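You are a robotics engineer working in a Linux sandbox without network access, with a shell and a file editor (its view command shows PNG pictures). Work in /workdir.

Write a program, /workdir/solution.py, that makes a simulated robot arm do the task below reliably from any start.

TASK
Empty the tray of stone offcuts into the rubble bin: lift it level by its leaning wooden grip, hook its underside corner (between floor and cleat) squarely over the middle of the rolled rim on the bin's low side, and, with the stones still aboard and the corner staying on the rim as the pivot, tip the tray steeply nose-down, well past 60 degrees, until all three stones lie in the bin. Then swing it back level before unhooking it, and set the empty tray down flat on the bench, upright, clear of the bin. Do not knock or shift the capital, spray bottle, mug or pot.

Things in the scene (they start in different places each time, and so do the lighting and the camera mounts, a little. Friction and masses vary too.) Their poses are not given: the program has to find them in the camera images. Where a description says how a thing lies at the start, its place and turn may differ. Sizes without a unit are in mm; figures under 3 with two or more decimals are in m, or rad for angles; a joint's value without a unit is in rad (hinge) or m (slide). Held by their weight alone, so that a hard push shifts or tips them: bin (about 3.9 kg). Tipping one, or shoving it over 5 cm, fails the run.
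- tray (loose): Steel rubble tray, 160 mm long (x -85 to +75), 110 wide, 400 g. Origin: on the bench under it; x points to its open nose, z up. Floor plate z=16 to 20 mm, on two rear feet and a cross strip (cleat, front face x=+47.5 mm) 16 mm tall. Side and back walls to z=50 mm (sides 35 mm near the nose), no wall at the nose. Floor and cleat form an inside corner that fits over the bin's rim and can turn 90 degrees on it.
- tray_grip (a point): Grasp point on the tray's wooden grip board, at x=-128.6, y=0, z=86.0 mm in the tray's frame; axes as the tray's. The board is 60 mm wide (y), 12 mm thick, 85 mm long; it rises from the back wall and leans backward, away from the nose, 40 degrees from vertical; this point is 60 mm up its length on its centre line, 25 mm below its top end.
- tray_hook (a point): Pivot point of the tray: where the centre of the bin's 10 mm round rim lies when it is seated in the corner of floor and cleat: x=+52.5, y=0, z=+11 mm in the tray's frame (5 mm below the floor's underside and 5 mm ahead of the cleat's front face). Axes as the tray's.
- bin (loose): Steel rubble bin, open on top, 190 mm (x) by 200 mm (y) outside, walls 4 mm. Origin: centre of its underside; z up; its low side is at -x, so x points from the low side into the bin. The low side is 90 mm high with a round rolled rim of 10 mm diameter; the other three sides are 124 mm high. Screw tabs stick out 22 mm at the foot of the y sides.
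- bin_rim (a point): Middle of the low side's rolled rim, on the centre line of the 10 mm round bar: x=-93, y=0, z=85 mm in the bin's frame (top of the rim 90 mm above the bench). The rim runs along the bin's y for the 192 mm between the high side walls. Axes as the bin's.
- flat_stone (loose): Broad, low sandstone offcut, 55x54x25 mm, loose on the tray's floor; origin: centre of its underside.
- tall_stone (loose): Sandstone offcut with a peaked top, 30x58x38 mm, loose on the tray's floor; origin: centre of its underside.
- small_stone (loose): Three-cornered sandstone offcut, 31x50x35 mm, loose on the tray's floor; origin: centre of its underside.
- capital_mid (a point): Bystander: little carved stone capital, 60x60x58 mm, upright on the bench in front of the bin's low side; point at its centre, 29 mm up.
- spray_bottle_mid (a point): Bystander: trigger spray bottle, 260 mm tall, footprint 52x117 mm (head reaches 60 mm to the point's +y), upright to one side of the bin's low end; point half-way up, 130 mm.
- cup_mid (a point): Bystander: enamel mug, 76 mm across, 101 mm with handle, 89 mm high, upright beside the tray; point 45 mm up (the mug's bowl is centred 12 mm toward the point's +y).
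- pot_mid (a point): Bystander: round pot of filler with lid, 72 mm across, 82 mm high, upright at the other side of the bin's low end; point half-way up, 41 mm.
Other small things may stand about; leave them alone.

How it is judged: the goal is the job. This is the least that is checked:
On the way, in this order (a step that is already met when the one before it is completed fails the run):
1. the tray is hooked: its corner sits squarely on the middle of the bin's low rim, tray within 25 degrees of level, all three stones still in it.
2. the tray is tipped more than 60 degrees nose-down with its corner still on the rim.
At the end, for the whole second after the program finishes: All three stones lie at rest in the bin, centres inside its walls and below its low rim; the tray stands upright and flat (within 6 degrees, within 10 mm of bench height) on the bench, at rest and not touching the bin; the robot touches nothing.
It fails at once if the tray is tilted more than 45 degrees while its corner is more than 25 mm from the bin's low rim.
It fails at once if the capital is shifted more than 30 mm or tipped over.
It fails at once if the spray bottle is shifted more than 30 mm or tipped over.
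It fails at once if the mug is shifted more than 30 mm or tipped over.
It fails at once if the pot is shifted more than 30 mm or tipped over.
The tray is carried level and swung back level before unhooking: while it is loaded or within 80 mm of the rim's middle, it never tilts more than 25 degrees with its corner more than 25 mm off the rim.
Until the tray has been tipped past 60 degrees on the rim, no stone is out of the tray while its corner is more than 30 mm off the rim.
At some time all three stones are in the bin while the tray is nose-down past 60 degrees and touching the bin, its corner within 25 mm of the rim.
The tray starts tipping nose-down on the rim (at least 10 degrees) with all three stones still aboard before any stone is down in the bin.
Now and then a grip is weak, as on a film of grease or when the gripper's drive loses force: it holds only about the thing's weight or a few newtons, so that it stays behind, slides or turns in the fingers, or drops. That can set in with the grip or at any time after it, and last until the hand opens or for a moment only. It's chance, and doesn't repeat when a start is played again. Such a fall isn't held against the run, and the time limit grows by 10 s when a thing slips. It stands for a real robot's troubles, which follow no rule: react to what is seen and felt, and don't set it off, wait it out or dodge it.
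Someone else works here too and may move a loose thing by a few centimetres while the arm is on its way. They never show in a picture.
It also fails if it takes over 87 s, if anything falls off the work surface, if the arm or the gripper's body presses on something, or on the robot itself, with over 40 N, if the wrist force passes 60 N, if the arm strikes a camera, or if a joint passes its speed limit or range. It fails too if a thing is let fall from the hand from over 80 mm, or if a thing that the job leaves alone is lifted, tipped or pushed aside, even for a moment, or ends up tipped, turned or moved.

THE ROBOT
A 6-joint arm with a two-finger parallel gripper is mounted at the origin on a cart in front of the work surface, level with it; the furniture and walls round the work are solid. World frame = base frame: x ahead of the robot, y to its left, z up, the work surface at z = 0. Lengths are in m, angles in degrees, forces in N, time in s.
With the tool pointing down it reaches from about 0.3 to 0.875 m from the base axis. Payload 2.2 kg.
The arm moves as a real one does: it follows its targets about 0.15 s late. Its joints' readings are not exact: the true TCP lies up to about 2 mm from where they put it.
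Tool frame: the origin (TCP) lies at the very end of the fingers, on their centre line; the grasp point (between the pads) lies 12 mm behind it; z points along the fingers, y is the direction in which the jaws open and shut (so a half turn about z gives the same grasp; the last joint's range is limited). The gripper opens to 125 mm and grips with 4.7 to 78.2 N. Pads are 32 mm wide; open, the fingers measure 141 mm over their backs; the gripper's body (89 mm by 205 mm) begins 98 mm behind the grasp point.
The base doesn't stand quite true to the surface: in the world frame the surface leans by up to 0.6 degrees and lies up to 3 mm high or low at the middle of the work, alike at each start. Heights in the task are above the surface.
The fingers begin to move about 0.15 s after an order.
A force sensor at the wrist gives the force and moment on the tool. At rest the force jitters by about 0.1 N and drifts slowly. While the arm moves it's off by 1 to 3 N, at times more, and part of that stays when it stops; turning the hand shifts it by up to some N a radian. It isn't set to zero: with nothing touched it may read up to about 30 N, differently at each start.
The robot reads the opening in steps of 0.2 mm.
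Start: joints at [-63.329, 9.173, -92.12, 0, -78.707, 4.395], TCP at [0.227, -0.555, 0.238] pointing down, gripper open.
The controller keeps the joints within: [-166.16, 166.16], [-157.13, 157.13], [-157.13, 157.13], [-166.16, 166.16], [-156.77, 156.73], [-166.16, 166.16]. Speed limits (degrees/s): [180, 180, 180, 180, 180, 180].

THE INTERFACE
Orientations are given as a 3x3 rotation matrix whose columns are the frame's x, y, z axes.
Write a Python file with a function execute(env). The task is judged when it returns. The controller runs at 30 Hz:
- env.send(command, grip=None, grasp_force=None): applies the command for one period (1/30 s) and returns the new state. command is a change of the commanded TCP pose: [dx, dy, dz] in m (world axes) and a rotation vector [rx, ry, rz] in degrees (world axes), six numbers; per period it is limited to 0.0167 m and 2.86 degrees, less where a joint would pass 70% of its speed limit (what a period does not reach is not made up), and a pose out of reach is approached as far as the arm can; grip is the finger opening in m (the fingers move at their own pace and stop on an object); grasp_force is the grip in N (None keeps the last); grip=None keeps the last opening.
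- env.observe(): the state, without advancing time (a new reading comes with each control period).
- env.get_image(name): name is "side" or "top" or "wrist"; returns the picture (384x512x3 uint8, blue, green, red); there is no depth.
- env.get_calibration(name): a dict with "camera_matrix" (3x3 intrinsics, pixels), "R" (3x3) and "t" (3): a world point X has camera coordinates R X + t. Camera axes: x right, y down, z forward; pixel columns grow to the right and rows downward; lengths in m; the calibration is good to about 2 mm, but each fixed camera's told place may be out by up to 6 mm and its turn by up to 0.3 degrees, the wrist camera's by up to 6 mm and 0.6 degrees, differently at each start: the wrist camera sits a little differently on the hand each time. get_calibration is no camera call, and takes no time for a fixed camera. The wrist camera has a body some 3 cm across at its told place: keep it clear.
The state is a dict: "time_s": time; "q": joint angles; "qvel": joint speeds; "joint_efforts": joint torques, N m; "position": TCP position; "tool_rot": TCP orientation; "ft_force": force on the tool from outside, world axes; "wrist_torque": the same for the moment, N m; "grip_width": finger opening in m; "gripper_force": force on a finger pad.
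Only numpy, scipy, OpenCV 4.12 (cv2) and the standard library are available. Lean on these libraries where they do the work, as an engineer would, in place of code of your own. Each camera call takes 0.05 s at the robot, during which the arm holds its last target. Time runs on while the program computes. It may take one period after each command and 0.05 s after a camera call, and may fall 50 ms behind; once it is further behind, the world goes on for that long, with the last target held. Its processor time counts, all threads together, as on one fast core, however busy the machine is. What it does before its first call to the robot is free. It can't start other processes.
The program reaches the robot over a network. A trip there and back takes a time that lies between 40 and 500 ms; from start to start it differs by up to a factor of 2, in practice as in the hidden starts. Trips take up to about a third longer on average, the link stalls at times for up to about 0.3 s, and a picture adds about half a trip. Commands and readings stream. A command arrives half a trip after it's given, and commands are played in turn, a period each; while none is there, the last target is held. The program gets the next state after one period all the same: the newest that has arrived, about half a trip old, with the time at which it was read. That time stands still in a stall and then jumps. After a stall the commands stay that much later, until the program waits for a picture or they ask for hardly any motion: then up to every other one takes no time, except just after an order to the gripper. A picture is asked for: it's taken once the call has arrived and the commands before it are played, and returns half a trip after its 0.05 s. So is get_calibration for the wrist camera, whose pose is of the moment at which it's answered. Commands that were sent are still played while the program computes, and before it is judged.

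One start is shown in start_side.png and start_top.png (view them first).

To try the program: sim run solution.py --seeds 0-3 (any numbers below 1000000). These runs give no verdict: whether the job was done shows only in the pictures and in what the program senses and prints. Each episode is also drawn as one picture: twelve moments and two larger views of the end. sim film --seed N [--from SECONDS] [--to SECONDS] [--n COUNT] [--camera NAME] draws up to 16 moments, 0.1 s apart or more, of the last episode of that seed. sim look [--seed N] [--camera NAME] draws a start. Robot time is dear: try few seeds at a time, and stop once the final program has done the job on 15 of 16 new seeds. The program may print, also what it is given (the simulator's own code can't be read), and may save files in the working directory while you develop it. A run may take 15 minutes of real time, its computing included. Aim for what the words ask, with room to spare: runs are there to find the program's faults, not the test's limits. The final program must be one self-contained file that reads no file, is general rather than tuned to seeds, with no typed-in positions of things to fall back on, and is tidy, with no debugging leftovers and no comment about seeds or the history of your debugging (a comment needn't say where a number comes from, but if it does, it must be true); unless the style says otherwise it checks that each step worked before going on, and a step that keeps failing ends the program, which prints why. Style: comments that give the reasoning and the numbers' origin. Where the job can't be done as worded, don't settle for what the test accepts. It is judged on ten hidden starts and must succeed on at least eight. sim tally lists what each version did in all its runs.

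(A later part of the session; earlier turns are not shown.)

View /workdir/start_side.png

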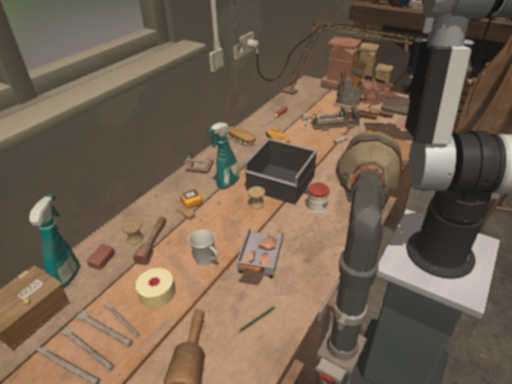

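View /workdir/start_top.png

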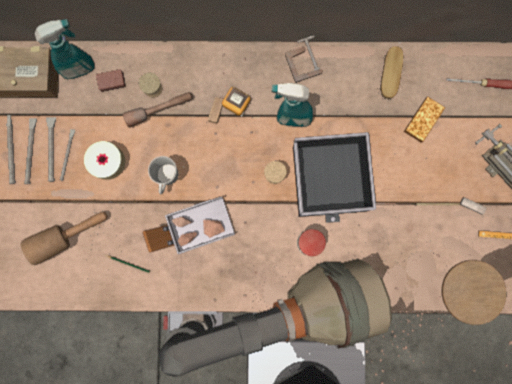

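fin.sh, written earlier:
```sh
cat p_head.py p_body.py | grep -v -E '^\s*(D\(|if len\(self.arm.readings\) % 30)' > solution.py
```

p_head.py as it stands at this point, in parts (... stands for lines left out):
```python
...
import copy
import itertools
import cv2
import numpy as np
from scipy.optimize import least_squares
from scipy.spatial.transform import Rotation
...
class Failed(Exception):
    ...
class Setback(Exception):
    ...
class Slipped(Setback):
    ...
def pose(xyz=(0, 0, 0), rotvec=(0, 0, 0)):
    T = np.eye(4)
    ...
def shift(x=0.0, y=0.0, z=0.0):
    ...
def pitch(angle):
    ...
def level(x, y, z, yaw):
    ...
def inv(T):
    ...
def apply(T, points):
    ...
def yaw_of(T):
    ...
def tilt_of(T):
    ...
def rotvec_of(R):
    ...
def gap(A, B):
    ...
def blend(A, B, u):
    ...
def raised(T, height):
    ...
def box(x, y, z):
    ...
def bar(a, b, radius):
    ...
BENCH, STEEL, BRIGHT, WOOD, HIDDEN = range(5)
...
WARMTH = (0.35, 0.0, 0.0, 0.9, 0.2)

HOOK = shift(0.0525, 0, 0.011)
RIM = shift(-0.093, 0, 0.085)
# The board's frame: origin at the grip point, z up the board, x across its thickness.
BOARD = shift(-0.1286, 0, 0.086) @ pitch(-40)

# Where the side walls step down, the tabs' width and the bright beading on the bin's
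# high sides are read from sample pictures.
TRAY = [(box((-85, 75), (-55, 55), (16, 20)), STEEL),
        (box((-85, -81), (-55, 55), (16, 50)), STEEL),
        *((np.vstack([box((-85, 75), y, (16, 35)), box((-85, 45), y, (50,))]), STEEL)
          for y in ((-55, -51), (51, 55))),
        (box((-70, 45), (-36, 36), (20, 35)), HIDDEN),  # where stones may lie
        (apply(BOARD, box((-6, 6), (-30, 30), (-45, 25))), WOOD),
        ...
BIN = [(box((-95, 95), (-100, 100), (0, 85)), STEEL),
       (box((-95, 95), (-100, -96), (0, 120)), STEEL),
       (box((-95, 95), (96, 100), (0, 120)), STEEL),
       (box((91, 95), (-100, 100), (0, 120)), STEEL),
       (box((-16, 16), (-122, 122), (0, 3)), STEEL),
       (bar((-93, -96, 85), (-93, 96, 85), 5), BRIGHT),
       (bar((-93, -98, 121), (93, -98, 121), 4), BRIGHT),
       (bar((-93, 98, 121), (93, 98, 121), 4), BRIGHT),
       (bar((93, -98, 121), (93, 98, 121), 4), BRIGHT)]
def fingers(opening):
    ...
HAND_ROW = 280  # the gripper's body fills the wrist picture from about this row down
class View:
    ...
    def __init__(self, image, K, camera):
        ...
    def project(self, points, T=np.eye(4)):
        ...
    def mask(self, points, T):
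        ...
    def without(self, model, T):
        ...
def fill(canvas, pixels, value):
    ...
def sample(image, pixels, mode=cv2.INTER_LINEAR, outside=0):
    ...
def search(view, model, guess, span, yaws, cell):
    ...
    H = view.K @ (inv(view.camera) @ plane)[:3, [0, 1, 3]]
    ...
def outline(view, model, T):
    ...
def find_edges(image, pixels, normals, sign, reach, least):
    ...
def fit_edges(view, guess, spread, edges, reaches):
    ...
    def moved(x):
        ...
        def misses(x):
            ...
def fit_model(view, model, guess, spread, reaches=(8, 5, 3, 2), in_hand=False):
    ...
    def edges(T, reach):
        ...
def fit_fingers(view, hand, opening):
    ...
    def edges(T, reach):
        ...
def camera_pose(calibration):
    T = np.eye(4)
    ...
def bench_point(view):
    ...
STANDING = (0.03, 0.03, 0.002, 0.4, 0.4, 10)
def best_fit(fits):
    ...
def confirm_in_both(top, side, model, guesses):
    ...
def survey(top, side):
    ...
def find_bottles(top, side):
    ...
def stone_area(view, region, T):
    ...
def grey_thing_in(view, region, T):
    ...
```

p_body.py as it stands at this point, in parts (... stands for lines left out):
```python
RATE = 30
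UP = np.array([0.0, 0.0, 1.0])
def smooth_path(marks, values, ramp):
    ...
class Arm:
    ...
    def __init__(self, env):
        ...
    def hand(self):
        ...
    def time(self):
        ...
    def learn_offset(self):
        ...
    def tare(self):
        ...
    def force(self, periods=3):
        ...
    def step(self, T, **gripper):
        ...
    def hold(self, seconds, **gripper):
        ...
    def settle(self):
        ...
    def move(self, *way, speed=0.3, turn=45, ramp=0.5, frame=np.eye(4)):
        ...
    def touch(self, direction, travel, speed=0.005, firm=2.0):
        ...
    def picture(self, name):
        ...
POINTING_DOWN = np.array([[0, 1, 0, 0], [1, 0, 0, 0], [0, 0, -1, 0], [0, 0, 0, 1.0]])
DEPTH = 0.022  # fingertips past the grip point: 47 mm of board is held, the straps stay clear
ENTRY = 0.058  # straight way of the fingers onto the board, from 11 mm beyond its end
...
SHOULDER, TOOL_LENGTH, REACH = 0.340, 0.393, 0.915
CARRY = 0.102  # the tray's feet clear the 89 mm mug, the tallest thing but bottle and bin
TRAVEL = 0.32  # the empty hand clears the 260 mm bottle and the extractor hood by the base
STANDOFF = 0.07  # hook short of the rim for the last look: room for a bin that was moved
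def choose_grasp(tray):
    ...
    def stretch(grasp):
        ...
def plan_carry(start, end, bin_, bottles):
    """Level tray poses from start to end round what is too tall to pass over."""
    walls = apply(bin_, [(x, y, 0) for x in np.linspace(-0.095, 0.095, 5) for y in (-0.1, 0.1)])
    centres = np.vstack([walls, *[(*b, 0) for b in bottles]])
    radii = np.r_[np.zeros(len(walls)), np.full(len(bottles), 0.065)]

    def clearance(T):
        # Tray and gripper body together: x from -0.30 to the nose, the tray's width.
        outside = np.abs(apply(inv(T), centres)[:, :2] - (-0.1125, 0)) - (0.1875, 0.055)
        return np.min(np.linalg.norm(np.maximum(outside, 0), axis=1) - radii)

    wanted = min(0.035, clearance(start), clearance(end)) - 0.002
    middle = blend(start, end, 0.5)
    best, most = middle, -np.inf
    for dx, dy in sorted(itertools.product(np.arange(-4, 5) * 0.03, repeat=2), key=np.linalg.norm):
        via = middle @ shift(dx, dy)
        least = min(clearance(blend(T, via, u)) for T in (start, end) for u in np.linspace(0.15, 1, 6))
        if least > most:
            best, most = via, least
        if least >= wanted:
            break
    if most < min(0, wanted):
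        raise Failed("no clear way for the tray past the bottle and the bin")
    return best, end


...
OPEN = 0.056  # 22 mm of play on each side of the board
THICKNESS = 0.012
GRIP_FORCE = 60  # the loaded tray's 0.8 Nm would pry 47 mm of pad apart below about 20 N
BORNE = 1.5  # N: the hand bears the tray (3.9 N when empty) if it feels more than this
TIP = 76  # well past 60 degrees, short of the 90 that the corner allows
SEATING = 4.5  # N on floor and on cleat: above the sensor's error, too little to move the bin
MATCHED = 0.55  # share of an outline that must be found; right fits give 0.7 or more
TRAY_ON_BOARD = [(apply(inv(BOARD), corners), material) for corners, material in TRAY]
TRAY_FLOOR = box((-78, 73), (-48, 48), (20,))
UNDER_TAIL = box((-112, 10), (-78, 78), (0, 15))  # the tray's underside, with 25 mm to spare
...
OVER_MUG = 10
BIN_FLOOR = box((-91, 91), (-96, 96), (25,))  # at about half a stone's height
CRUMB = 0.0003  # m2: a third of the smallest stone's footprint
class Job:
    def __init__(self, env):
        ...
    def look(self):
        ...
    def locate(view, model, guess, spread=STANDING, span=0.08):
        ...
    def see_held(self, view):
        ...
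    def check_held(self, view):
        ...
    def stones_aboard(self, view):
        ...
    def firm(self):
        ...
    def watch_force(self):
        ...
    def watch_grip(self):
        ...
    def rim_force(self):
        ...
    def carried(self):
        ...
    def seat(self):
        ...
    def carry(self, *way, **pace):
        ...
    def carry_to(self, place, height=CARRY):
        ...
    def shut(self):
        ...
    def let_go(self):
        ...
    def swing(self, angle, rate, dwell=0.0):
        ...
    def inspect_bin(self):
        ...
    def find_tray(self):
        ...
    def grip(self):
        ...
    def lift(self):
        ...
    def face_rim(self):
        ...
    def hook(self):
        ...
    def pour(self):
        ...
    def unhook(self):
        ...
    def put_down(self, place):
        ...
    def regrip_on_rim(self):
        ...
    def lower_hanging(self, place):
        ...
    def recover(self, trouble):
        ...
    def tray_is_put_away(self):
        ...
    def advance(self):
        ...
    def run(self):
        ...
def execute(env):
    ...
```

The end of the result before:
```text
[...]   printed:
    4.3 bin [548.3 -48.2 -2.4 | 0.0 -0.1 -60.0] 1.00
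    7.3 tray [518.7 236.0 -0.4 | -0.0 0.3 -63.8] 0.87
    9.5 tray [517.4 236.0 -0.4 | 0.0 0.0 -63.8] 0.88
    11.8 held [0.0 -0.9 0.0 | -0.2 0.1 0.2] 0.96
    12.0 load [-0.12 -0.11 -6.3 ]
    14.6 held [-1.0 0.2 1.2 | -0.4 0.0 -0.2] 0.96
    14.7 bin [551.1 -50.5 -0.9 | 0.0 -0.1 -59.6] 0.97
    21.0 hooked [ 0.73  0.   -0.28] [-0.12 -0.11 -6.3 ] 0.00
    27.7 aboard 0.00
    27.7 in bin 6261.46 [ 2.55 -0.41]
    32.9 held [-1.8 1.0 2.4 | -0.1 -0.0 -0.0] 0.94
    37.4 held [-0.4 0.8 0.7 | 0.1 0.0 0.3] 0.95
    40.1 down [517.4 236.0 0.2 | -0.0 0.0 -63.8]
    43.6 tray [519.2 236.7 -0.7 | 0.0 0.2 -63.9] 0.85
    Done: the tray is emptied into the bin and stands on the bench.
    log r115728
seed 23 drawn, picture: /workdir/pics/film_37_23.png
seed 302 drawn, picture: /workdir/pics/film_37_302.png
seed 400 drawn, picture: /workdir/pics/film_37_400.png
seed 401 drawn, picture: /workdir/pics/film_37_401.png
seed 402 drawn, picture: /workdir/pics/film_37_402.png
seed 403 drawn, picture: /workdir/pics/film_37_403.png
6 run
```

```bash
cd /workdir; cat > t7.py <<'E'
exec(open('t5.py').read().split('data=[]')[0])
TB=[(apply(inv(BOARD),c),m) for c,m in TRAY]
for f in 'r100068 r117729 r155168 r109573 r113527 r115728'.split():
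    log,sh=pickle.load(open('d/%s.pkl'%f,'rb'))
    b=survey(*[View(s[1],s[3]['camera_matrix'],camera_pose(s[3])) for s in sh[:2]])[1][0]
    v=View(sh[2][1],K,hand(sh[2][2])@M0);H,q=fit_fingers(v,hand(sh[2][2]),sh[2][2]['grip_width']);M=inv(H)@v.camera
    def V(s):
        v=View(s[1],K,hand(s[2])@M);v.hidden[280:]=1;return v.without(fingers(s[2]['grip_width']),hand(s[2]))
    b0,_=fit_model(V(sh[2]),BIN,search(V(sh[2]),BIN,b,.04,[0],.004)[0],STANDING)
    held=inv(hand(sh[5][2]))@fit_model(V(sh[5]),TB,hand(sh[5][2])@inv(BOARD@shift(z=-.022)@PD)@BOARD,(.001,.008,.008,5,1,1))[0]@inv(BOARD)
    T=hand(sh[7][2])@held;b1,q=fit_model(V(sh[7]).without(TRAY,T),BIN,b0,STANDING)
    print(f,'tilt %.1f'%tilt_of(T),'hook-rim',(inv(b1@RIM)@T@HOOK)[:3,3]*1e3,'yaw',rotvec_of(inv(b1)@T@pitch(-76)),'bin moved',ps(inv(b0)@b1),'%.2f'%q)
E
python3 t7.py; sh fin.sh; python3 -m py_compile solution.py; awk 'length>104' solution.py; sed -n '/^# -* job/,$p' solution.py
```

```text
r100068 tilt 75.9 hook-rim [-0.7  1.4  0.5] yaw [ 0.2 -0.1 -0.3] bin moved [-0.7 -0.7 -0.1 | -0.2 -0.0 0.2] 0.97
r117729 tilt 75.9 hook-rim [0.4 3.3 0.7] yaw [ 0.2 -0.1 -0.1] bin moved [-2.3 -2.6 0.0 | -0.1 0.0 0.1] 0.97
r155168 tilt 75.8 hook-rim [ 0.1  3.1 -1. ] yaw [ 0.2 -0.2 -0.1] bin moved [-1.4 -1.9 -0.1 | -0.1 0.0 -0.0] 0.98
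r109573 tilt 75.9 hook-rim [0.8 1.3 0.6] yaw [-0.  -0.2  0.2] bin moved [-1.3 -0.9 0.1 | 0.0 0.1 -0.2] 0.92
r113527 tilt 75.9 hook-rim [-0.3  2.9  0.1] yaw [ 0.1 -0.2  0.1] bin moved [-1.1 -2.5 -0.3 | -0.1 0.0 -0.1] 0.95
r115728 tilt 75.9 hook-rim [ 1.3  2.4 -1.2] yaw [ 0.1 -0.1 -0. ] bin moved [-1.9 -2.0 0.4 | -0.0 0.0 -0.2] 0.93
# ----------------------------------------------------------------------- job

OPEN = 0.056  # 22 mm of play on each side of the board
THICKNESS = 0.012
GRIP_FORCE = 60  # the loaded tray's 0.8 Nm would pry 47 mm of pad apart below about 20 N
BORNE = 1.5  # N: the hand bears the tray (3.9 N when empty) if it feels more than this
TIP = 76  # well past 60 degrees, short of the 90 that the corner allows
# N on cleat and floor while turning: above the sensor's error, too little to move the 38 N bin.
# Friction leans the rim's push to the cleat when tipping, to the floor when swinging back.
SEATING_DOWN, SEATING_BACK = (5.5, 2.5), (1.5, 5.5)
MATCHED = 0.55  # share of an outline that must be found; right fits give 0.7 or more
TRAY_ON_BOARD = [(apply(inv(BOARD), corners), material) for corners, material in TRAY]
TRAY_FLOOR = box((-78, 73), (-48, 48), (20,))
UNDER_TAIL = box((-112, 10), (-78, 78), (0, 15))  # the tray's underside, with 25 mm to spare
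# Hooked level, the rear feet hang 74 mm up, lower than the mug's 89. They lie 130 mm
# behind the hook, so this slope lifts them to 97 mm.
OVER_MUG = 10
BIN_FLOOR = box((-91, 91), (-96, 96), (25,))  # at about half a stone's height
CRUMB = 0.0003  # m2: a fifth of the smallest stone's 31 x 50 mm
ALL_STONES = 0.004  # m2: three stones in the bin cover 0.005 or more in sample pictures


class Job:
    def __init__(self, env):
        self.arm = arm = Arm(env)
        fixed = []
        for name in ("top", "side"):
            told = env.get_calibration(name)
            fixed.append(View(arm.picture(name), told["camera_matrix"], camera_pose(told)))
        told = env.get_calibration("wrist")
        arm.state = env.observe()
        self.K, self.mount = told["camera_matrix"], inv(arm.hand) @ camera_pose(told)
        (self.tray, tray_share), (self.bin, bin_share) = survey(*fixed)
        if min(tray_share, bin_share) < MATCHED:
            raise Failed("the fixed cameras do not show the tray and the bin")
        self.bottles = find_bottles(*fixed)
        self.bench = fixed[0].without(TRAY, self.tray).without(BIN, self.bin)
        self.home = None  # where the tray stood: a place known to be free
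        self.grasp = None  # the hand's planned pose in the tray's frame
        self.held = None  # while gripped: the tray's pose in the hand
        self.pivot = None  # while on the rim: the hook's pose with the tray level
        self.angle = 0.0  # while on the rim: how far the tray is tipped
        self.slope = 0.0  # how far it is tipped for hooking and unhooking
        self.load = None  # the force reading with the tray hanging free
        self.poured = 0.0  # the area of stone seen in the bin
        self.emptied = False

    # ---- seeing

    def look(self):
        arm = self.arm
        # The picture is placed by the reading that comes with it, so the arm must be at rest.
        for _ in range(3):
            arm.hold(0.3)
            image = arm.picture("wrist")
            if np.abs(arm.state["qvel"]).max() < 3:
                break
        view = View(image, self.K, arm.hand @ self.mount)
        view.hidden[HAND_ROW:] = 1
        return view.without(fingers(arm.state["grip_width"]), arm.hand)

    @staticmethod
    def locate(view, model, guess, spread=STANDING, span=0.08):
        """Refits a standing thing, searching about its last place in case it was moved."""
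        near = search(view, model, guess, span, range(-30, 31, 5), 0.004)[0]
        T, share = best_fit(fit_model(view, model, T, spread) for T in (guess, near))
        return level(*T[:3, 3], yaw_of(T)), share

    def see_held(self, view):
        """Fit of the tray's pose in the hand; between shut pads it can only slide and turn."""
        def fit(held):
            T, share = fit_model(view, TRAY_ON_BOARD, self.arm.hand @ held @ BOARD,
                                 (0.001, 0.008, 0.008, 5, 1, 1), in_hand=True)
            return inv(self.arm.hand) @ T @ inv(BOARD), share

        best = fit(self.held)
        if best[1] < 0.8:
            slid = best_fit(fit(self.held @ BOARD @ shift(z=-d) @ inv(BOARD)) for d in (0.015, 0.03))
            if slid[1] > best[1] + 0.15:
                best = slid
        # A slide runs nearly along the line of sight, so one fit takes up only part of it.
        if gap(best[0], self.held)[0] > 0.006:
            best = fit(fit(best[0])[0])
        return best

    def check_held(self, view):
        """Returns the tray's pose in the hand as seen, unless it has slipped."""
        seen, share = self.see_held(view)
        if share < MATCHED:
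            return self.held  # the picture tells nothing; the fingers and the weight still do
        _, sideways, up = apply(inv(self.held @ BOARD) @ seen, BOARD[:3, 3])
        # For a firm grip, pictures give up to 5 mm up the board and 3 mm in other directions.
        if not -0.005 < up < 0.01 or abs(sideways) > 0.006 or gap(seen, self.held)[1] > 5:
            self.held = seen
            raise Slipped("the tray moved in the fingers")
        return seen

    def stones_aboard(self, view):
        tray = self.arm.hand @ self.held
        view = view.without([solid for solid in TRAY if solid[1] == WOOD], tray)
        return stone_area(view, TRAY_FLOOR, tray)

    # ---- feeling

    def firm(self):
        state = self.arm.state
        return abs(state["grip_width"] - THICKNESS) < 0.002 and state["gripper_force"] > GRIP_FORCE / 3

    def watch_force(self):
        if np.linalg.norm(self.arm.force()) > 25:  # twice what the job needs, load included
            raise Setback("the hand met too much resistance")

    def watch_grip(self):
        if not self.firm():
            raise Slipped("the fingers lost their hold on the board")
        self.watch_force()

    def rim_force(self):
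        """The rim's push on the cleat and on the floor."""
        # The stones, about a third of the load, leave between some 25 and 55 degrees.
        gone = 1.0 if self.emptied else np.clip((self.angle - 25) / 30, 0, 1)
        weight = self.load - gone * self.load[2] / 3 * UP
        push = (self.arm.force() - weight) @ (self.arm.hand @ self.held)[:3, :3]
        return np.array([-push[0], push[2]])

    # ---- handling

    @property
    def carried(self):
        """The tray's commanded pose."""
        return self.arm.target @ self.held

    @property
    def seat(self):
        """The tray's pose when hooked level on the middle of the rim."""
        return self.bin @ RIM @ inv(HOOK)

    def carry(self, *way, **pace):
        self.arm.move(*way, frame=self.held, **pace)

    def carry_to(self, place, height=CARRY):
        """Takes the tray, level, to the given height above a place."""
        start = level(*self.carried[:2, 3], height, yaw_of(self.carried))
        way = plan_carry(start, raised(place, height), self.bin, self.bottles)
        self.carry(start, *way, speed=0.15, turn=30)  # under 0.1 g: no stone slides

    def shut(self):
        """Shuts the fingers and waits for the readings to show them at rest."""
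        arm = self.arm
        opening = arm.state["grip_width"]
        arm.hold(0.4, grip=0.0, grasp_force=GRIP_FORCE)
        for _ in range(RATE):
            arm.step(arm.target)
            widths = [state["grip_width"] for state in arm.readings[-5:]]
            if np.ptp(widths) < 0.0003 and widths[-1] < opening - 0.001:
                break

    def let_go(self):
        arm = self.arm
        arm.watch, self.held = None, None
        arm.hold(0.6, grip=OPEN)
        clear = arm.target @ shift(z=-ENTRY)
        arm.move(clear, shift(z=0.03) @ clear, speed=0.1, ramp=0.4)

    def swing(self, angle, rate, dwell=0.0):
        """Turns the tray about the rim, yielding so that the corner stays lightly seated."""
        marks = np.cumsum([0, abs(angle - self.angle) / rate + 1e-3, dwell + 1e-3])
        seating = SEATING_DOWN if angle >= self.angle else SEATING_BACK
        start, give = self.pivot, np.zeros(3)
        for now in smooth_path(marks, [[self.angle], [angle], [angle]], 0.7).ravel():
            cleat, floor = np.clip(self.rim_force() - seating, -4, 6)
            # 0.3 mm/s per N on a contact of about 3 N/mm settles in a second, twice the delay.
            give += pitch(now)[:3, :3] @ (-cleat, 0, floor) * 0.0003 / RATE
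            if np.linalg.norm(give) > 0.008:
                raise Slipped("the tray gave way in the fingers")
            self.pivot, self.angle = start @ shift(*give), now
            self.arm.step(self.pivot @ pitch(now) @ inv(self.held @ HOOK))

    # ---- steps

    def inspect_bin(self):
        """Swings out over the bin, calibrates the wrist camera and measures the bin."""
        arm = self.arm
        over = level(*self.bin[:2, 3], TRAVEL, yaw_of(self.tray)) @ shift(-0.02, -0.04) @ POINTING_DOWN
        via = raised(blend(arm.target, over, 0.35), TRAVEL)
        via[:2, 3] *= np.hypot(*arm.target[:2, 3]) / np.hypot(*via[:2, 3])  # an arc round the base
        arm.move(via, over, speed=0.4, turn=60, ramp=0.6)
        arm.hold(0.2)
        view = self.look()
        # The arm starts a little sagged below its target; now that it has moved, they agree.
        arm.target = arm.hand
        seen, share = fit_fingers(view, arm.hand, arm.state["grip_width"])
        if share > MATCHED:
            self.mount = inv(seen) @ view.camera
            view.camera = arm.hand @ self.mount
        fits = [self.locate(view, BIN, self.bin)]
        if fits[0][1] < 0.95:
            fits += [self.locate(view, BIN, self.bin @ level(0, 0, 0, k * 90)) for k in (1, 2, 3)]
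        self.bin, share = best_fit(fits)
        if share < MATCHED:
            raise Failed("the wrist camera does not show the bin")

    def find_tray(self):
        """Looks at the tray from just above its board, and from higher up if need be."""
        arm = self.arm
        arm.hold(0, grip=OPEN)
        for height, span in ((0.15, 0.08), (0.24, 0.14)):
            above = self.tray @ shift(-0.135, -0.01, height) @ pitch(-25) @ POINTING_DOWN
            far = np.hypot(*(above - arm.target)[:2, 3]) > 0.12
            way = [raised(arm.target, TRAVEL), raised(above, TRAVEL)] if far else []
            arm.move(*way, above, speed=0.35, turn=60)
            tray, share = self.locate(self.look(), TRAY, self.tray, span=span)
            if gap(arm.hand, arm.target)[0] > 0.004:  # the controller cut the long move short
                arm.target = arm.hand
            if share > MATCHED:
                self.tray = tray
                return
        raise Failed("the tray is not seen standing flat on the bench")

    def grip(self):
        arm = self.arm
        grasp = self.grasp = choose_grasp(self.tray)
        arm.tare()
        arm.watch = self.watch_force
        arm.move(self.tray @ grasp @ shift(z=-ENTRY), self.tray @ grasp, speed=0.09, ramp=0.4)
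        tray, share = self.locate(self.look(), TRAY, self.tray, (0.03, 0.03, 0.0005, 0.4, 0.4, 10))
        moved, turned = gap(tray @ BOARD, self.tray @ BOARD)
        if share < MATCHED or moved > 0.012 or turned > 6:
            raise Setback("the board is not where it should be between the fingers")
        self.tray = tray
        if self.home is None:
            self.home = tray
            arm.learn_offset()
        arm.hold(0.1)
        arm.tare()
        if moved > 0.002:
            arm.move(tray @ grasp, speed=0.05, ramp=0.3)
        arm.watch = None
        self.shut()
        if not self.firm():
            raise Setback("the fingers did not shut firmly on the board")
        self.held, arm.watch = inv(grasp), self.watch_grip

    def lift(self):
        """Lifts the tray just clear of the bench and checks that it came along."""
        self.carry(shift(z=0.015) @ self.tray, speed=0.05, ramp=0.4)
        self.held = self.check_held(self.look())
        self.arm.hold(0.1)
        self.load = self.arm.force()
        if self.load[2] > -BORNE:
            raise Slipped("the tray's weight is not on the hand")

    def face_rim(self):
        """Brings the tray up to the bin and makes sure that the bin is still there."""
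        for _ in range(3):
            self.carry_to(self.seat @ shift(-STANDOFF))
            view = self.look()
            self.check_held(view)
            view = view.without(TRAY, self.arm.hand @ self.held)
            bin_, share = self.locate(view, BIN, self.bin, (0.03, 0.03, 0.004, 0.6, 0.6, 10))
            if share > MATCHED:
                # The view from straight above was the more exact, unless the bin was moved.
                moved, turned = gap(self.bin @ RIM, bin_ @ RIM)
                if moved > 0.008 or turned > 2:
                    self.bin = raised(bin_, self.bin[2, 3])
                if moved < 0.02:
                    return
        raise Failed("the bin's rim cannot be made out")

    def hook(self):
        """The floor reaches 22 mm past the hook: lands on that, then slides up to the cleat."""
        arm = self.arm
        self.slope = OVER_MUG if grey_thing_in(self.bench, UNDER_TAIL, self.seat) else 0.0
        seat = self.bin @ RIM @ pitch(self.slope) @ inv(HOOK)
        self.carry(raised(self.seat @ shift(-0.008), CARRY), seat @ shift(-0.008, 0, 0.005),
                   speed=0.09, turn=12, ramp=0.4)
        arm.settle()
        arm.hold(0.15)
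        if np.linalg.norm(arm.force(6) - self.load) > 8:
            raise Setback("the tray came to rest above the rim")
        if not arm.touch(-seat[:3, 2], 0.013):
            raise Setback("the tray's floor did not meet the rim")
        arm.hold(0.4)
        if not arm.touch(seat[:3, 0], 0.018):
            raise Setback("the cleat did not meet the rim")
        if gap(self.carried, seat)[0] > 0.008:
            raise Setback("the tray stopped short of its seat on the rim")
        self.pivot, self.angle = self.carried @ HOOK @ pitch(-self.slope), self.slope

    def pour(self):
        for angle in (TIP, TIP + 6, TIP + 6):
            self.swing(angle, 17, dwell=0.8)
            view = self.look()
            if self.stones_aboard(view) < CRUMB:
                self.emptied = True
                self.poured = stone_area(view, BIN_FLOOR, self.bin)
                return
            self.swing(angle - 25, 30)  # a stone wedged at the nose gets room to turn
        raise Failed("a stone stays in the tray")

    def unhook(self):
        """Swings level, then lifts a little and checks the grip while the rim is still below."""
        self.swing(self.slope, 24)
        self.carry(self.carried @ shift(-0.003, 0, 0.008), speed=0.04, ramp=0.3)
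        self.check_held(self.look())
        self.pivot = None
        self.carry(*(raised(self.seat @ shift(-back), CARRY) for back in (0.009, 0.055)),
                   speed=0.1, turn=20, ramp=0.4)

    def put_down(self, place):
        """Lowers the tray, which is over the place, until the bench bears it, and lets go."""
        arm = self.arm
        self.carry(shift(z=0.02) @ place, speed=0.1)
        self.held = self.check_held(self.look())
        self.carry(shift(z=0.007) @ place, speed=0.03, ramp=0.3)
        arm.settle()
        arm.hold(0.1)
        resting = arm.force(6)[2] > -BORNE
        if not (resting or arm.touch(-UP, 0.018, speed=0.007)):
            raise Setback("the tray did not meet the bench")
        self.tray = place
        self.let_go()

    # ---- recovery

    def regrip_on_rim(self):
        """On the rim the tray leans on the lower finger, which presses its corner home,
        so the hand can open a little and take a new hold without dropping it."""
        arm = self.arm
        if self.pivot is None:
            self.pivot, self.angle = self.bin @ RIM, self.slope
        seated = self.pivot @ pitch(self.angle) @ inv(HOOK)
        self.carry(seated, speed=0.05, ramp=0.3)
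        for opening in (0.028, 0.04):
            arm.hold(0.5, grip=opening)
            self.held = inv(self.grasp)  # back to the full depth, should the board have slid
            self.carry(seated, speed=0.04, ramp=0.3)
            self.shut()
            if self.firm():
                self.held, share = self.see_held(self.look())
                self.pivot = self.carried @ HOOK @ pitch(-self.angle)
                if share > MATCHED and gap(self.pivot, self.bin @ RIM)[0] < 0.012:
                    arm.watch = self.watch_grip
                    return
        raise Failed("the tray could not be gripped again on the rim")

    def lower_hanging(self, place):
        """Stands a tray that has pried the fingers apart on its nose and lays it flat."""
        arm = self.arm
        # The board lies askew between the pads, which overlap it by some 40 mm.
        droop = min(50.0, np.degrees((arm.state["grip_width"] - THICKNESS) / 0.04))
        nose, tips = np.array([0.075, 0, 0.016]), inv(self.held)[:3, 3]
        swung = apply(pitch(droop), nose - tips) - (nose - tips)
        on_nose = place @ shift(*-swung)
        if gap(self.carried, raised(place, CARRY))[0] > 0.05:
            self.carry_to(on_nose, CARRY - swung[2])
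        # It may have slid in the fingers as well, so the last part is done by feel.
        self.carry(on_nose, shift(z=0.025) @ place, speed=0.08)
        arm.settle()
        arm.touch(-UP, 0.025, speed=0.012, firm=5)

    def recover(self, trouble):
        """Gets back to a state from which the job can go on."""
        arm = self.arm
        arm.watch = None
        arm.hold(0.4)  # lets the fingers shut if the board has left them
        push = arm.force()
        if np.linalg.norm(push) > 15:
            arm.move(shift(*0.008 * push / np.linalg.norm(push)) @ arm.hand, speed=0.05, ramp=0.2)
        if self.held is None:
            return self.let_go()
        if arm.state["grip_width"] < THICKNESS / 2:  # the tray has left the fingers
            self.tray = level(*self.carried[:2, 3], self.home[2, 3], yaw_of(self.carried))
            self.pivot = None
            return self.let_go()
        over_rim = np.hypot(*(self.carried - self.seat)[:2, 3]) < 0.015
        if self.pivot is not None or (over_rim and isinstance(trouble, Slipped)):
            return self.regrip_on_rim()
        if self.carried[2, 3] < 0.03:  # it has barely left the bench
            place = level(*self.carried[:2, 3], self.home[2, 3], yaw_of(self.carried))
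            self.carry(place, speed=0.06)
        elif not isinstance(trouble, Slipped):
            arm.watch = self.watch_grip
            return self.carry(raised(self.carried, CARRY), speed=0.08)
        elif self.firm():
            self.carry_to(self.home)
            return self.put_down(self.home)
        else:
            place = self.home
            self.lower_hanging(place)
        self.tray = place
        self.let_go()

    # ---- the whole job

    def clear_of_bin(self, tray):
        """Whether a standing tray keeps 10 mm from the bin and its tabs."""
        footprints = (apply(tray, box((-145, 75), (-55, 55), (0,))),
                      apply(self.bin, box((-108, 105), (-132, 132), (0,))))
        hulls = (cv2.convexHull(np.float32(1000 * corners[:, :2])) for corners in footprints)
        return cv2.intersectConvexConvex(*hulls)[0] == 0

    def advance(self):
        """Does the job from wherever it stands; returns once it is seen to be done."""
        for _ in range(3):
            if self.held is None:
                self.find_tray()
                if self.emptied and self.clear_of_bin(self.tray):
                    return
                self.grip()
                self.lift()
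            if not self.emptied:
                if self.pivot is None:
                    self.face_rim()
                    self.hook()
                self.pour()
            if self.pivot is not None:
                self.unhook()
            while not self.clear_of_bin(self.home):
                self.home = shift(*-0.01 * self.bin[:3, 0]) @ self.home
            self.carry_to(self.home)
            self.put_down(self.home)
        raise Failed("the tray keeps ending up too near the bin")

    def run(self):
        self.inspect_bin()
        trouble = None
        for _ in range(6):
            try:
                if trouble:
                    self.recover(trouble)
                self.advance()
                break
            except Setback as setback:
                trouble = setback
                print(f"{self.arm.time:.1f} s: {trouble}.")
        else:
            raise Failed(f"too many setbacks, the last being that {trouble}")
        if self.poured < ALL_STONES:
            raise Failed("the tray is empty, but not all the stones are seen in the bin")


def execute(env):
    try:
        Job(env).run()
        print("Done: the tray is emptied into the bin and stands on the bench.")
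    except Failed as reason:
        print(f"Stopped: {reason}.")
```

```bash
cd /workdir; python3 - <<'E'
def rep(a,b):
    global s
    assert s.count(a)==1,(a,s.count(a))
    s=s.replace(a,b)
s=open('p_head.py').read()
rep("""# Where the side walls step down, the tabs' width and the bright beading on the bin's
# high sides are read from sample pictures.""","""# The thickness and taper of the tray's walls, the board's straps, the width of the bin's
# tabs and the bright beading on its high sides are read from sample pictures.""")
open('p_head.py','w').write(s)
s=open('p_body.py').read()
rep("cover 0.005 or more in sample pictures","cover about 0.005 to 0.007 in sample pictures")
rep("# twice what the job needs","# about twice what the job needs")
rep("        # The stones, about a third of the load, leave between some 25 and 55 degrees.","        # The stones, about a third of the load, are taken to leave between 25 and 55 degrees.")
rep("    if most < min(0, wanted):","    if most < min(-0.02, wanted):  # the circle round a bottle is wider than the bottle")
rep("    radii = np.r_[np.zeros(len(walls)), np.full(len(bottles), 0.065)]","    radii = np.r_[np.zeros(len(walls)), np.full(len(bottles), 0.065)]  # a bottle is 117 mm long")
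rep('''    def fit(held):''','''    def fit(held):''')
open('p_body.py','w').write(s)
E
sh fin.sh; grep -n "D(\|ps(" solution.py; sim film --seed 23 --from 19.5 --to 25 --n 12 --camera wrist; sim run solution.py --seeds 5000-5007
```

```text
picture: /workdir/pics/part_4_23.png
seed 5000: ran (48.4 s, 0.55 s of it while the program computed)
  peaks (forces smoothed over 0.04 s; joint_speed as a share of its limit): {'wrist_N': 10.1, 'joint_speed': 0.29}
  printed:
    Done: the tray is emptied into the bin and stands on the bench.
seed 5001: ran (44.41 s, 0.58 s of it while the program computed)
  peaks (forces smoothed over 0.04 s; joint_speed as a share of its limit): {'wrist_N': 8.69, 'joint_speed': 0.32}
  printed:
    Done: the tray is emptied into the bin and stands on the bench.
seed 5002: ran (48.1 s, 0.52 s of it while the program computed)
  peaks (forces smoothed over 0.04 s; joint_speed as a share of its limit): {'wrist_N': 13.93, 'joint_speed': 0.3}
  printed:
    Done: the tray is emptied into the bin and stands on the bench.
seed 5003: ran (47.97 s, 0.62 s of it while the program computed)
  peaks (forces smoothed over 0.04 s; joint_speed as a share of its limit): {'wrist_N': 13.96, 'joint_speed': 0.3}
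  printed:
    Done: the tray is emptied into the bin and stands on the bench.
seed 5004: ran (48.03 s, 0.47 s of it while the program computed)
  peaks (forces smoothed over 0.04 s; joint_speed as a share of its limit): {'wrist_N': 9.12, 'joint_speed': 0.28}
  printed:
    Done: the tray is emptied into the bin and stands on the bench.
seed 5005: ran (44.93 s, 0.54 s of it while the program computed)
  peaks (forces smoothed over 0.04 s; joint_speed as a share of its limit): {'wrist_N': 10.52, 'joint_speed': 0.27}
  printed:
    Done: the tray is emptied into the bin and stands on the bench.
seed 5006: ran (44.58 s, 0.54 s of it while the program computed)
  peaks (forces smoothed over 0.04 s; joint_speed as a share of its limit): {'wrist_N': 8.58, 'joint_speed': 0.29}
  printed:
    Done: the tray is emptied into the bin and stands on the bench.
seed 5007: ran (55.45 s, 0.57 s of it while the program computed)
  peaks (forces smoothed over 0.04 s; joint_speed as a share of its limit): {'wrist_N': 12.94, 'joint_speed': 0.35}
  printed:
    11.0 s: the fingers lost their hold on the board.
    Done: the tray is emptied into the bin and stands on the bench.
seed 5000 drawn, picture: /workdir/pics/film_45_5000.png
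seed 5001 drawn, picture: /workdir/pics/film_45_5001.png
seed 5002 drawn, picture: /workdir/pics/film_45_5002.png
seed 5003 drawn, picture: /workdir/pics/film_45_5003.png
seed 5004 drawn, picture: /workdir/pics/film_45_5004.png
seed 5005 drawn, picture: /workdir/pics/film_45_5005.png
seed 5006 drawn, picture: /workdir/pics/film_45_5006.png
seed 5007 drawn, picture: /workdir/pics/film_45_5007.png
8 run
```

View /workdir/pics/part_4_23.png

```bash
cd /workdir; sim run solution.py --seeds 5008-5015 | grep -v drawn
```

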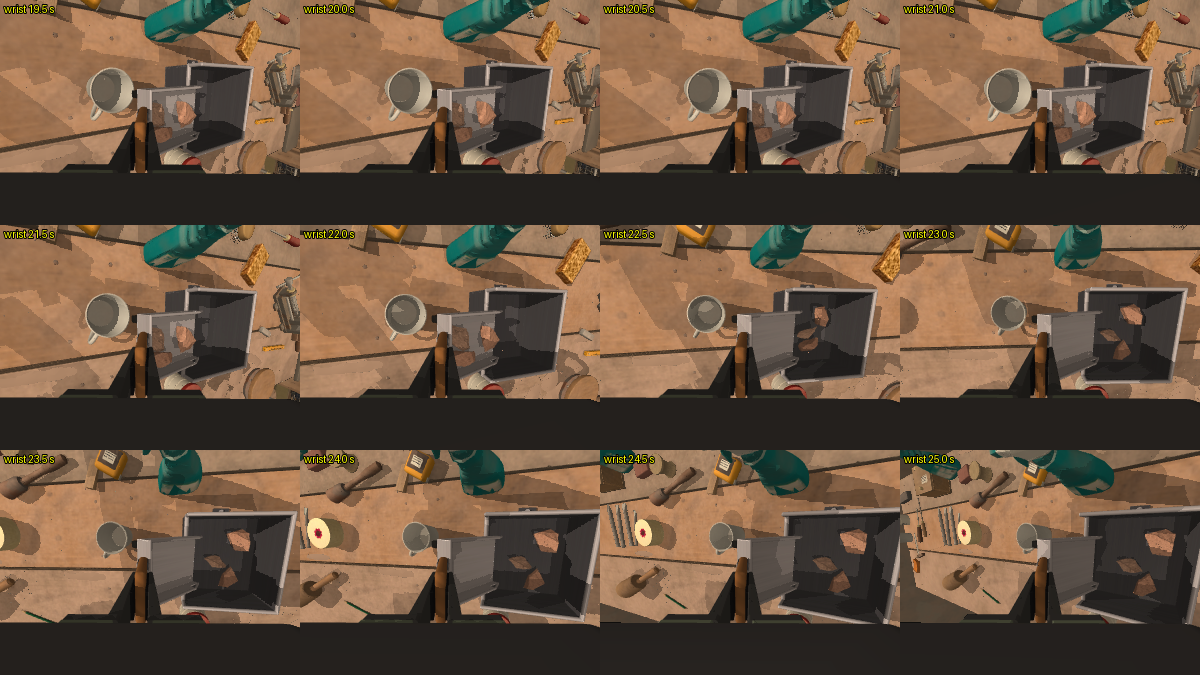

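```text
seed 5008: ran (45.93 s, 0.62 s of it while the program computed)
  peaks (forces smoothed over 0.04 s; joint_speed as a share of its limit): {'wrist_N': 12.71, 'joint_speed': 0.3}
  printed:
    Done: the tray is emptied into the bin and stands on the bench.
seed 5009: ran (44.04 s, 0.45 s of it while the program computed)
  peaks (forces smoothed over 0.04 s; joint_speed as a share of its limit): {'wrist_N': 9.42, 'joint_speed': 0.3}
  printed:
    Done: the tray is emptied into the bin and stands on the bench.
seed 5010: ran (46.83 s, 0.57 s of it while the program computed)
  peaks (forces smoothed over 0.04 s; joint_speed as a share of its limit): {'wrist_N': 8.35, 'joint_speed': 0.27}
  printed:
    Done: the tray is emptied into the bin and stands on the bench.
seed 5011: ran (44.97 s, 0.56 s of it while the program computed)
  peaks (forces smoothed over 0.04 s; joint_speed as a share of its limit): {'wrist_N': 9.66, 'joint_speed': 0.3}
  printed:
    Done: the tray is emptied into the bin and stands on the bench.
seed 5012: ran (45.25 s, 0.57 s of it while the program computed)
  peaks (forces smoothed over 0.04 s; joint_speed as a share of its limit): {'wrist_N': 10.06, 'joint_speed': 0.28}
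  printed:
    Done: the tray is emptied into the bin and stands on the bench.
seed 5013: ran (46.26 s, 0.62 s of it while the program computed)
  peaks (forces smoothed over 0.04 s; joint_speed as a share of its limit): {'wrist_N': 7.9, 'joint_speed': 0.31}
  printed:
    Done: the tray is emptied into the bin and stands on the bench.
seed 5014: ran (47.46 s, 0.39 s of it while the program computed)
  peaks (forces smoothed over 0.04 s; joint_speed as a share of its limit): {'wrist_N': 9.73, 'joint_speed': 0.3}
  printed:
    Done: the tray is emptied into the bin and stands on the bench.
seed 5015: ran (46.18 s, 0.46 s of it while the program computed)
  peaks (forces smoothed over 0.04 s; joint_speed as a share of its limit): {'wrist_N': 11.14, 'joint_speed': 0.32}
  printed:
    Done: the tray is emptied into the bin and stands on the bench.
8 run
```

```bash
cd /workdir; for s in $(seq 5000 5015); do f=$(sim look --seed $s --camera top | awk '{print $2}'); mv $f looks/top_$s.png; done; python3 - <<'E'
import cv2,numpy as np,glob,os
A=[];B=[]
for s in range(5000,5016):
    f=max(glob.glob(f'pics/film_*_{s}.png'),key=os.path.getmtime)
    e=cv2.resize(cv2.imread(f)[675:,600:],(512,384),interpolation=cv2.INTER_AREA);b=cv2.imread(f'looks/top_{s}.png')
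    w=lambda i:(lambda x:x-np.median(x))(np.log((cv2.GaussianBlur(i.astype('f4'),(0,0),1.2)+4)[...,2]/(cv2.GaussianBlur(i.astype('f4'),(0,0),1.2)+4)[...,0]))
    d=cv2.cvtColor(np.clip(128+300*(w(e)-w(b)),0,255).astype('u1'),cv2.COLOR_GRAY2BGR)
    e=e[40:310,70:470].copy();cv2.putText(e,str(s),(3,15),0,.5,(255,255,255));A.append(e);B.append(d[40:310,70:470])
g=lambda I:np.vstack([np.hstack(I[i:i+4]) for i in range(0,16,4)])
cv2.imwrite('m.png',cv2.resize(g(A),None,fx=1.2,fy=1.2));cv2.imwrite('m2.png',g(B))
E
sim tally | tail -15
```

View /workdir/m.png

View /workdir/m2.png

```text
versions 1-7: 17 runs
version 8, f3.py: 1 runs, on seeds 203; peak wrist force 21 N, highest fall 38 mm, largest shift of a thing to be left alone 0 mm
version 9, f4.py: 1 runs, on seeds 204; peak wrist force 11 N, highest fall 43 mm, largest shift of a thing to be left alone 0 mm
version 10, f2.py: 1 runs, on seeds 202; peak wrist force 12 N, highest fall 42 mm, largest shift of a thing to be left alone 0 mm
version 11, f1.py: 1 runs, on seeds 201; peak wrist force 12 N, highest fall 45 mm, largest shift of a thing to be left alone 0 mm
version 12, test.py: 4 runs, on seeds 300-303; peak wrist force 17 N, highest fall 48 mm, largest shift of a thing to be left alone 0 mm
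version 13, f2.py: 1 runs, on seeds 206; peak wrist force 15 N, highest fall 43 mm, largest shift of a thing to be left alone 0 mm
version 14, f1.py: 1 runs, on seeds 205; peak wrist force 18 N, highest fall 52 mm, largest shift of a thing to be left alone 6 mm
version 15, test.py: 2 runs, on seeds 23,205; peak wrist force 11 N, highest fall 41 mm, largest shift of a thing to be left alone 0 mm
version 16, f2.py: 1 runs, on seeds 208; peak wrist force 10 N, highest fall 72 mm, largest shift of a thing to be left alone 4 mm
version 17, f1.py: 1 runs, on seeds 207; peak wrist force 12 N, highest fall 52 mm, largest shift of a thing to be left alone 0 mm
version 18, test.py: 6 runs, on seeds 23,302,400-403; peak wrist force 15 N, highest fall 51 mm, largest shift of a thing to be left alone 0 mm
version 19, solution.py as it stands: 16 runs, on seeds 5000-5015; peak wrist force 14 N, highest fall 52 mm, largest shift of a thing to be left alone 0 mm
```

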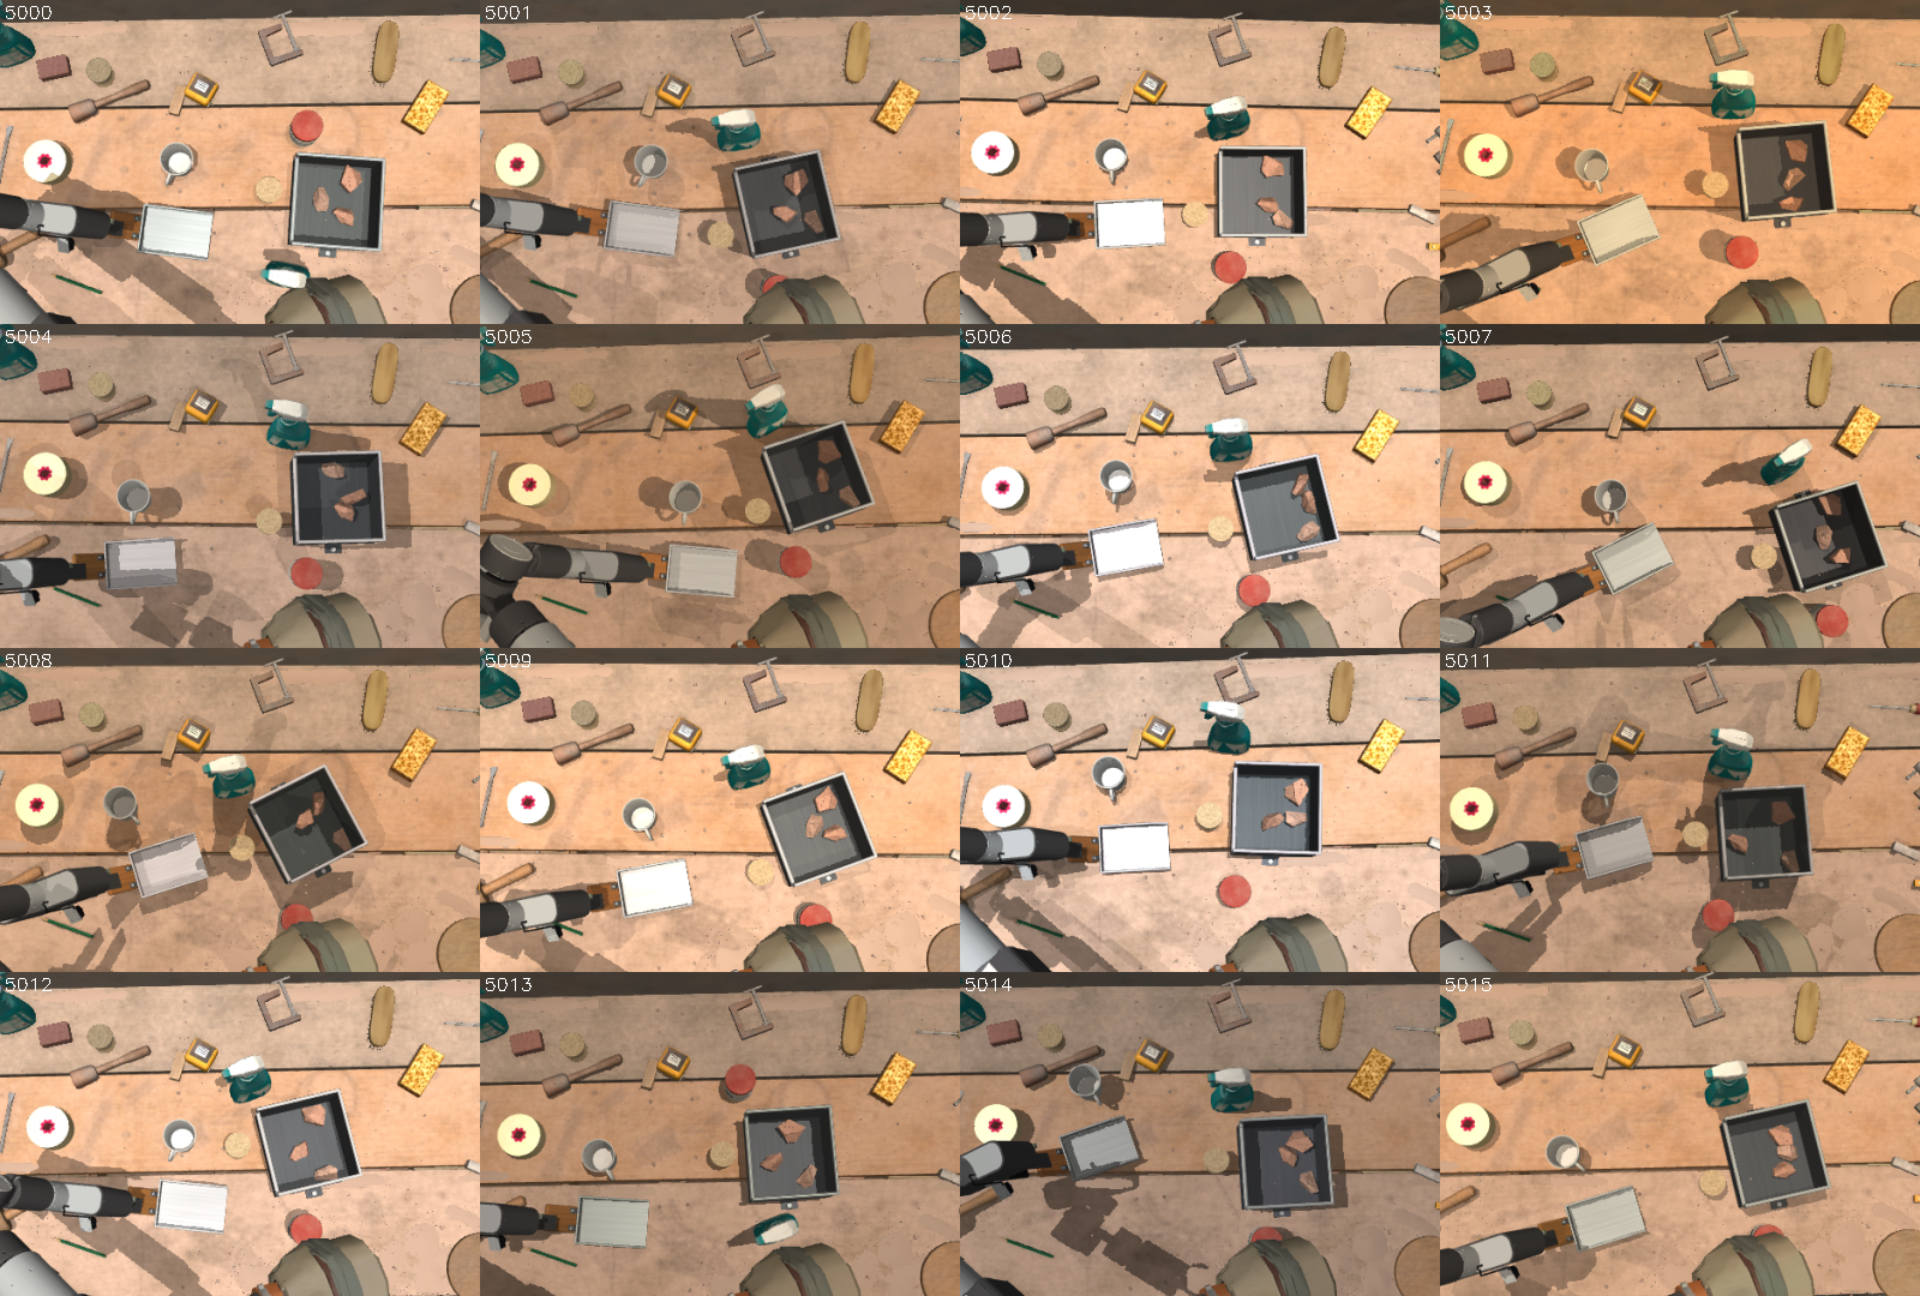

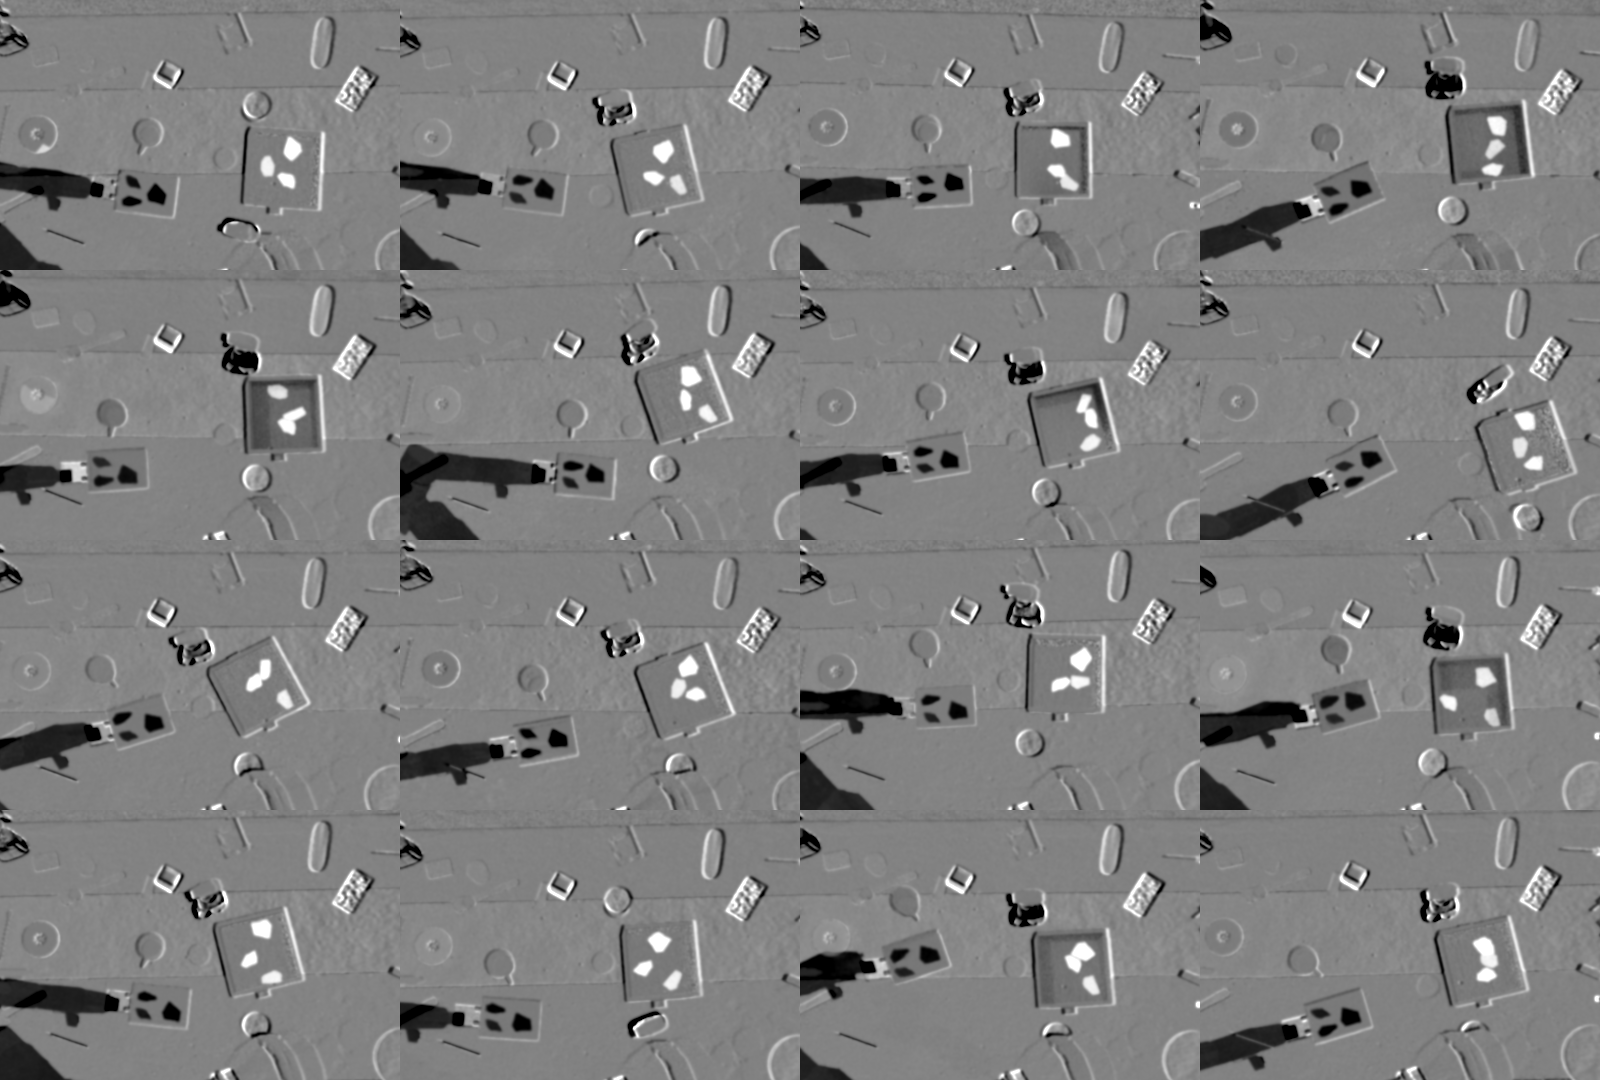

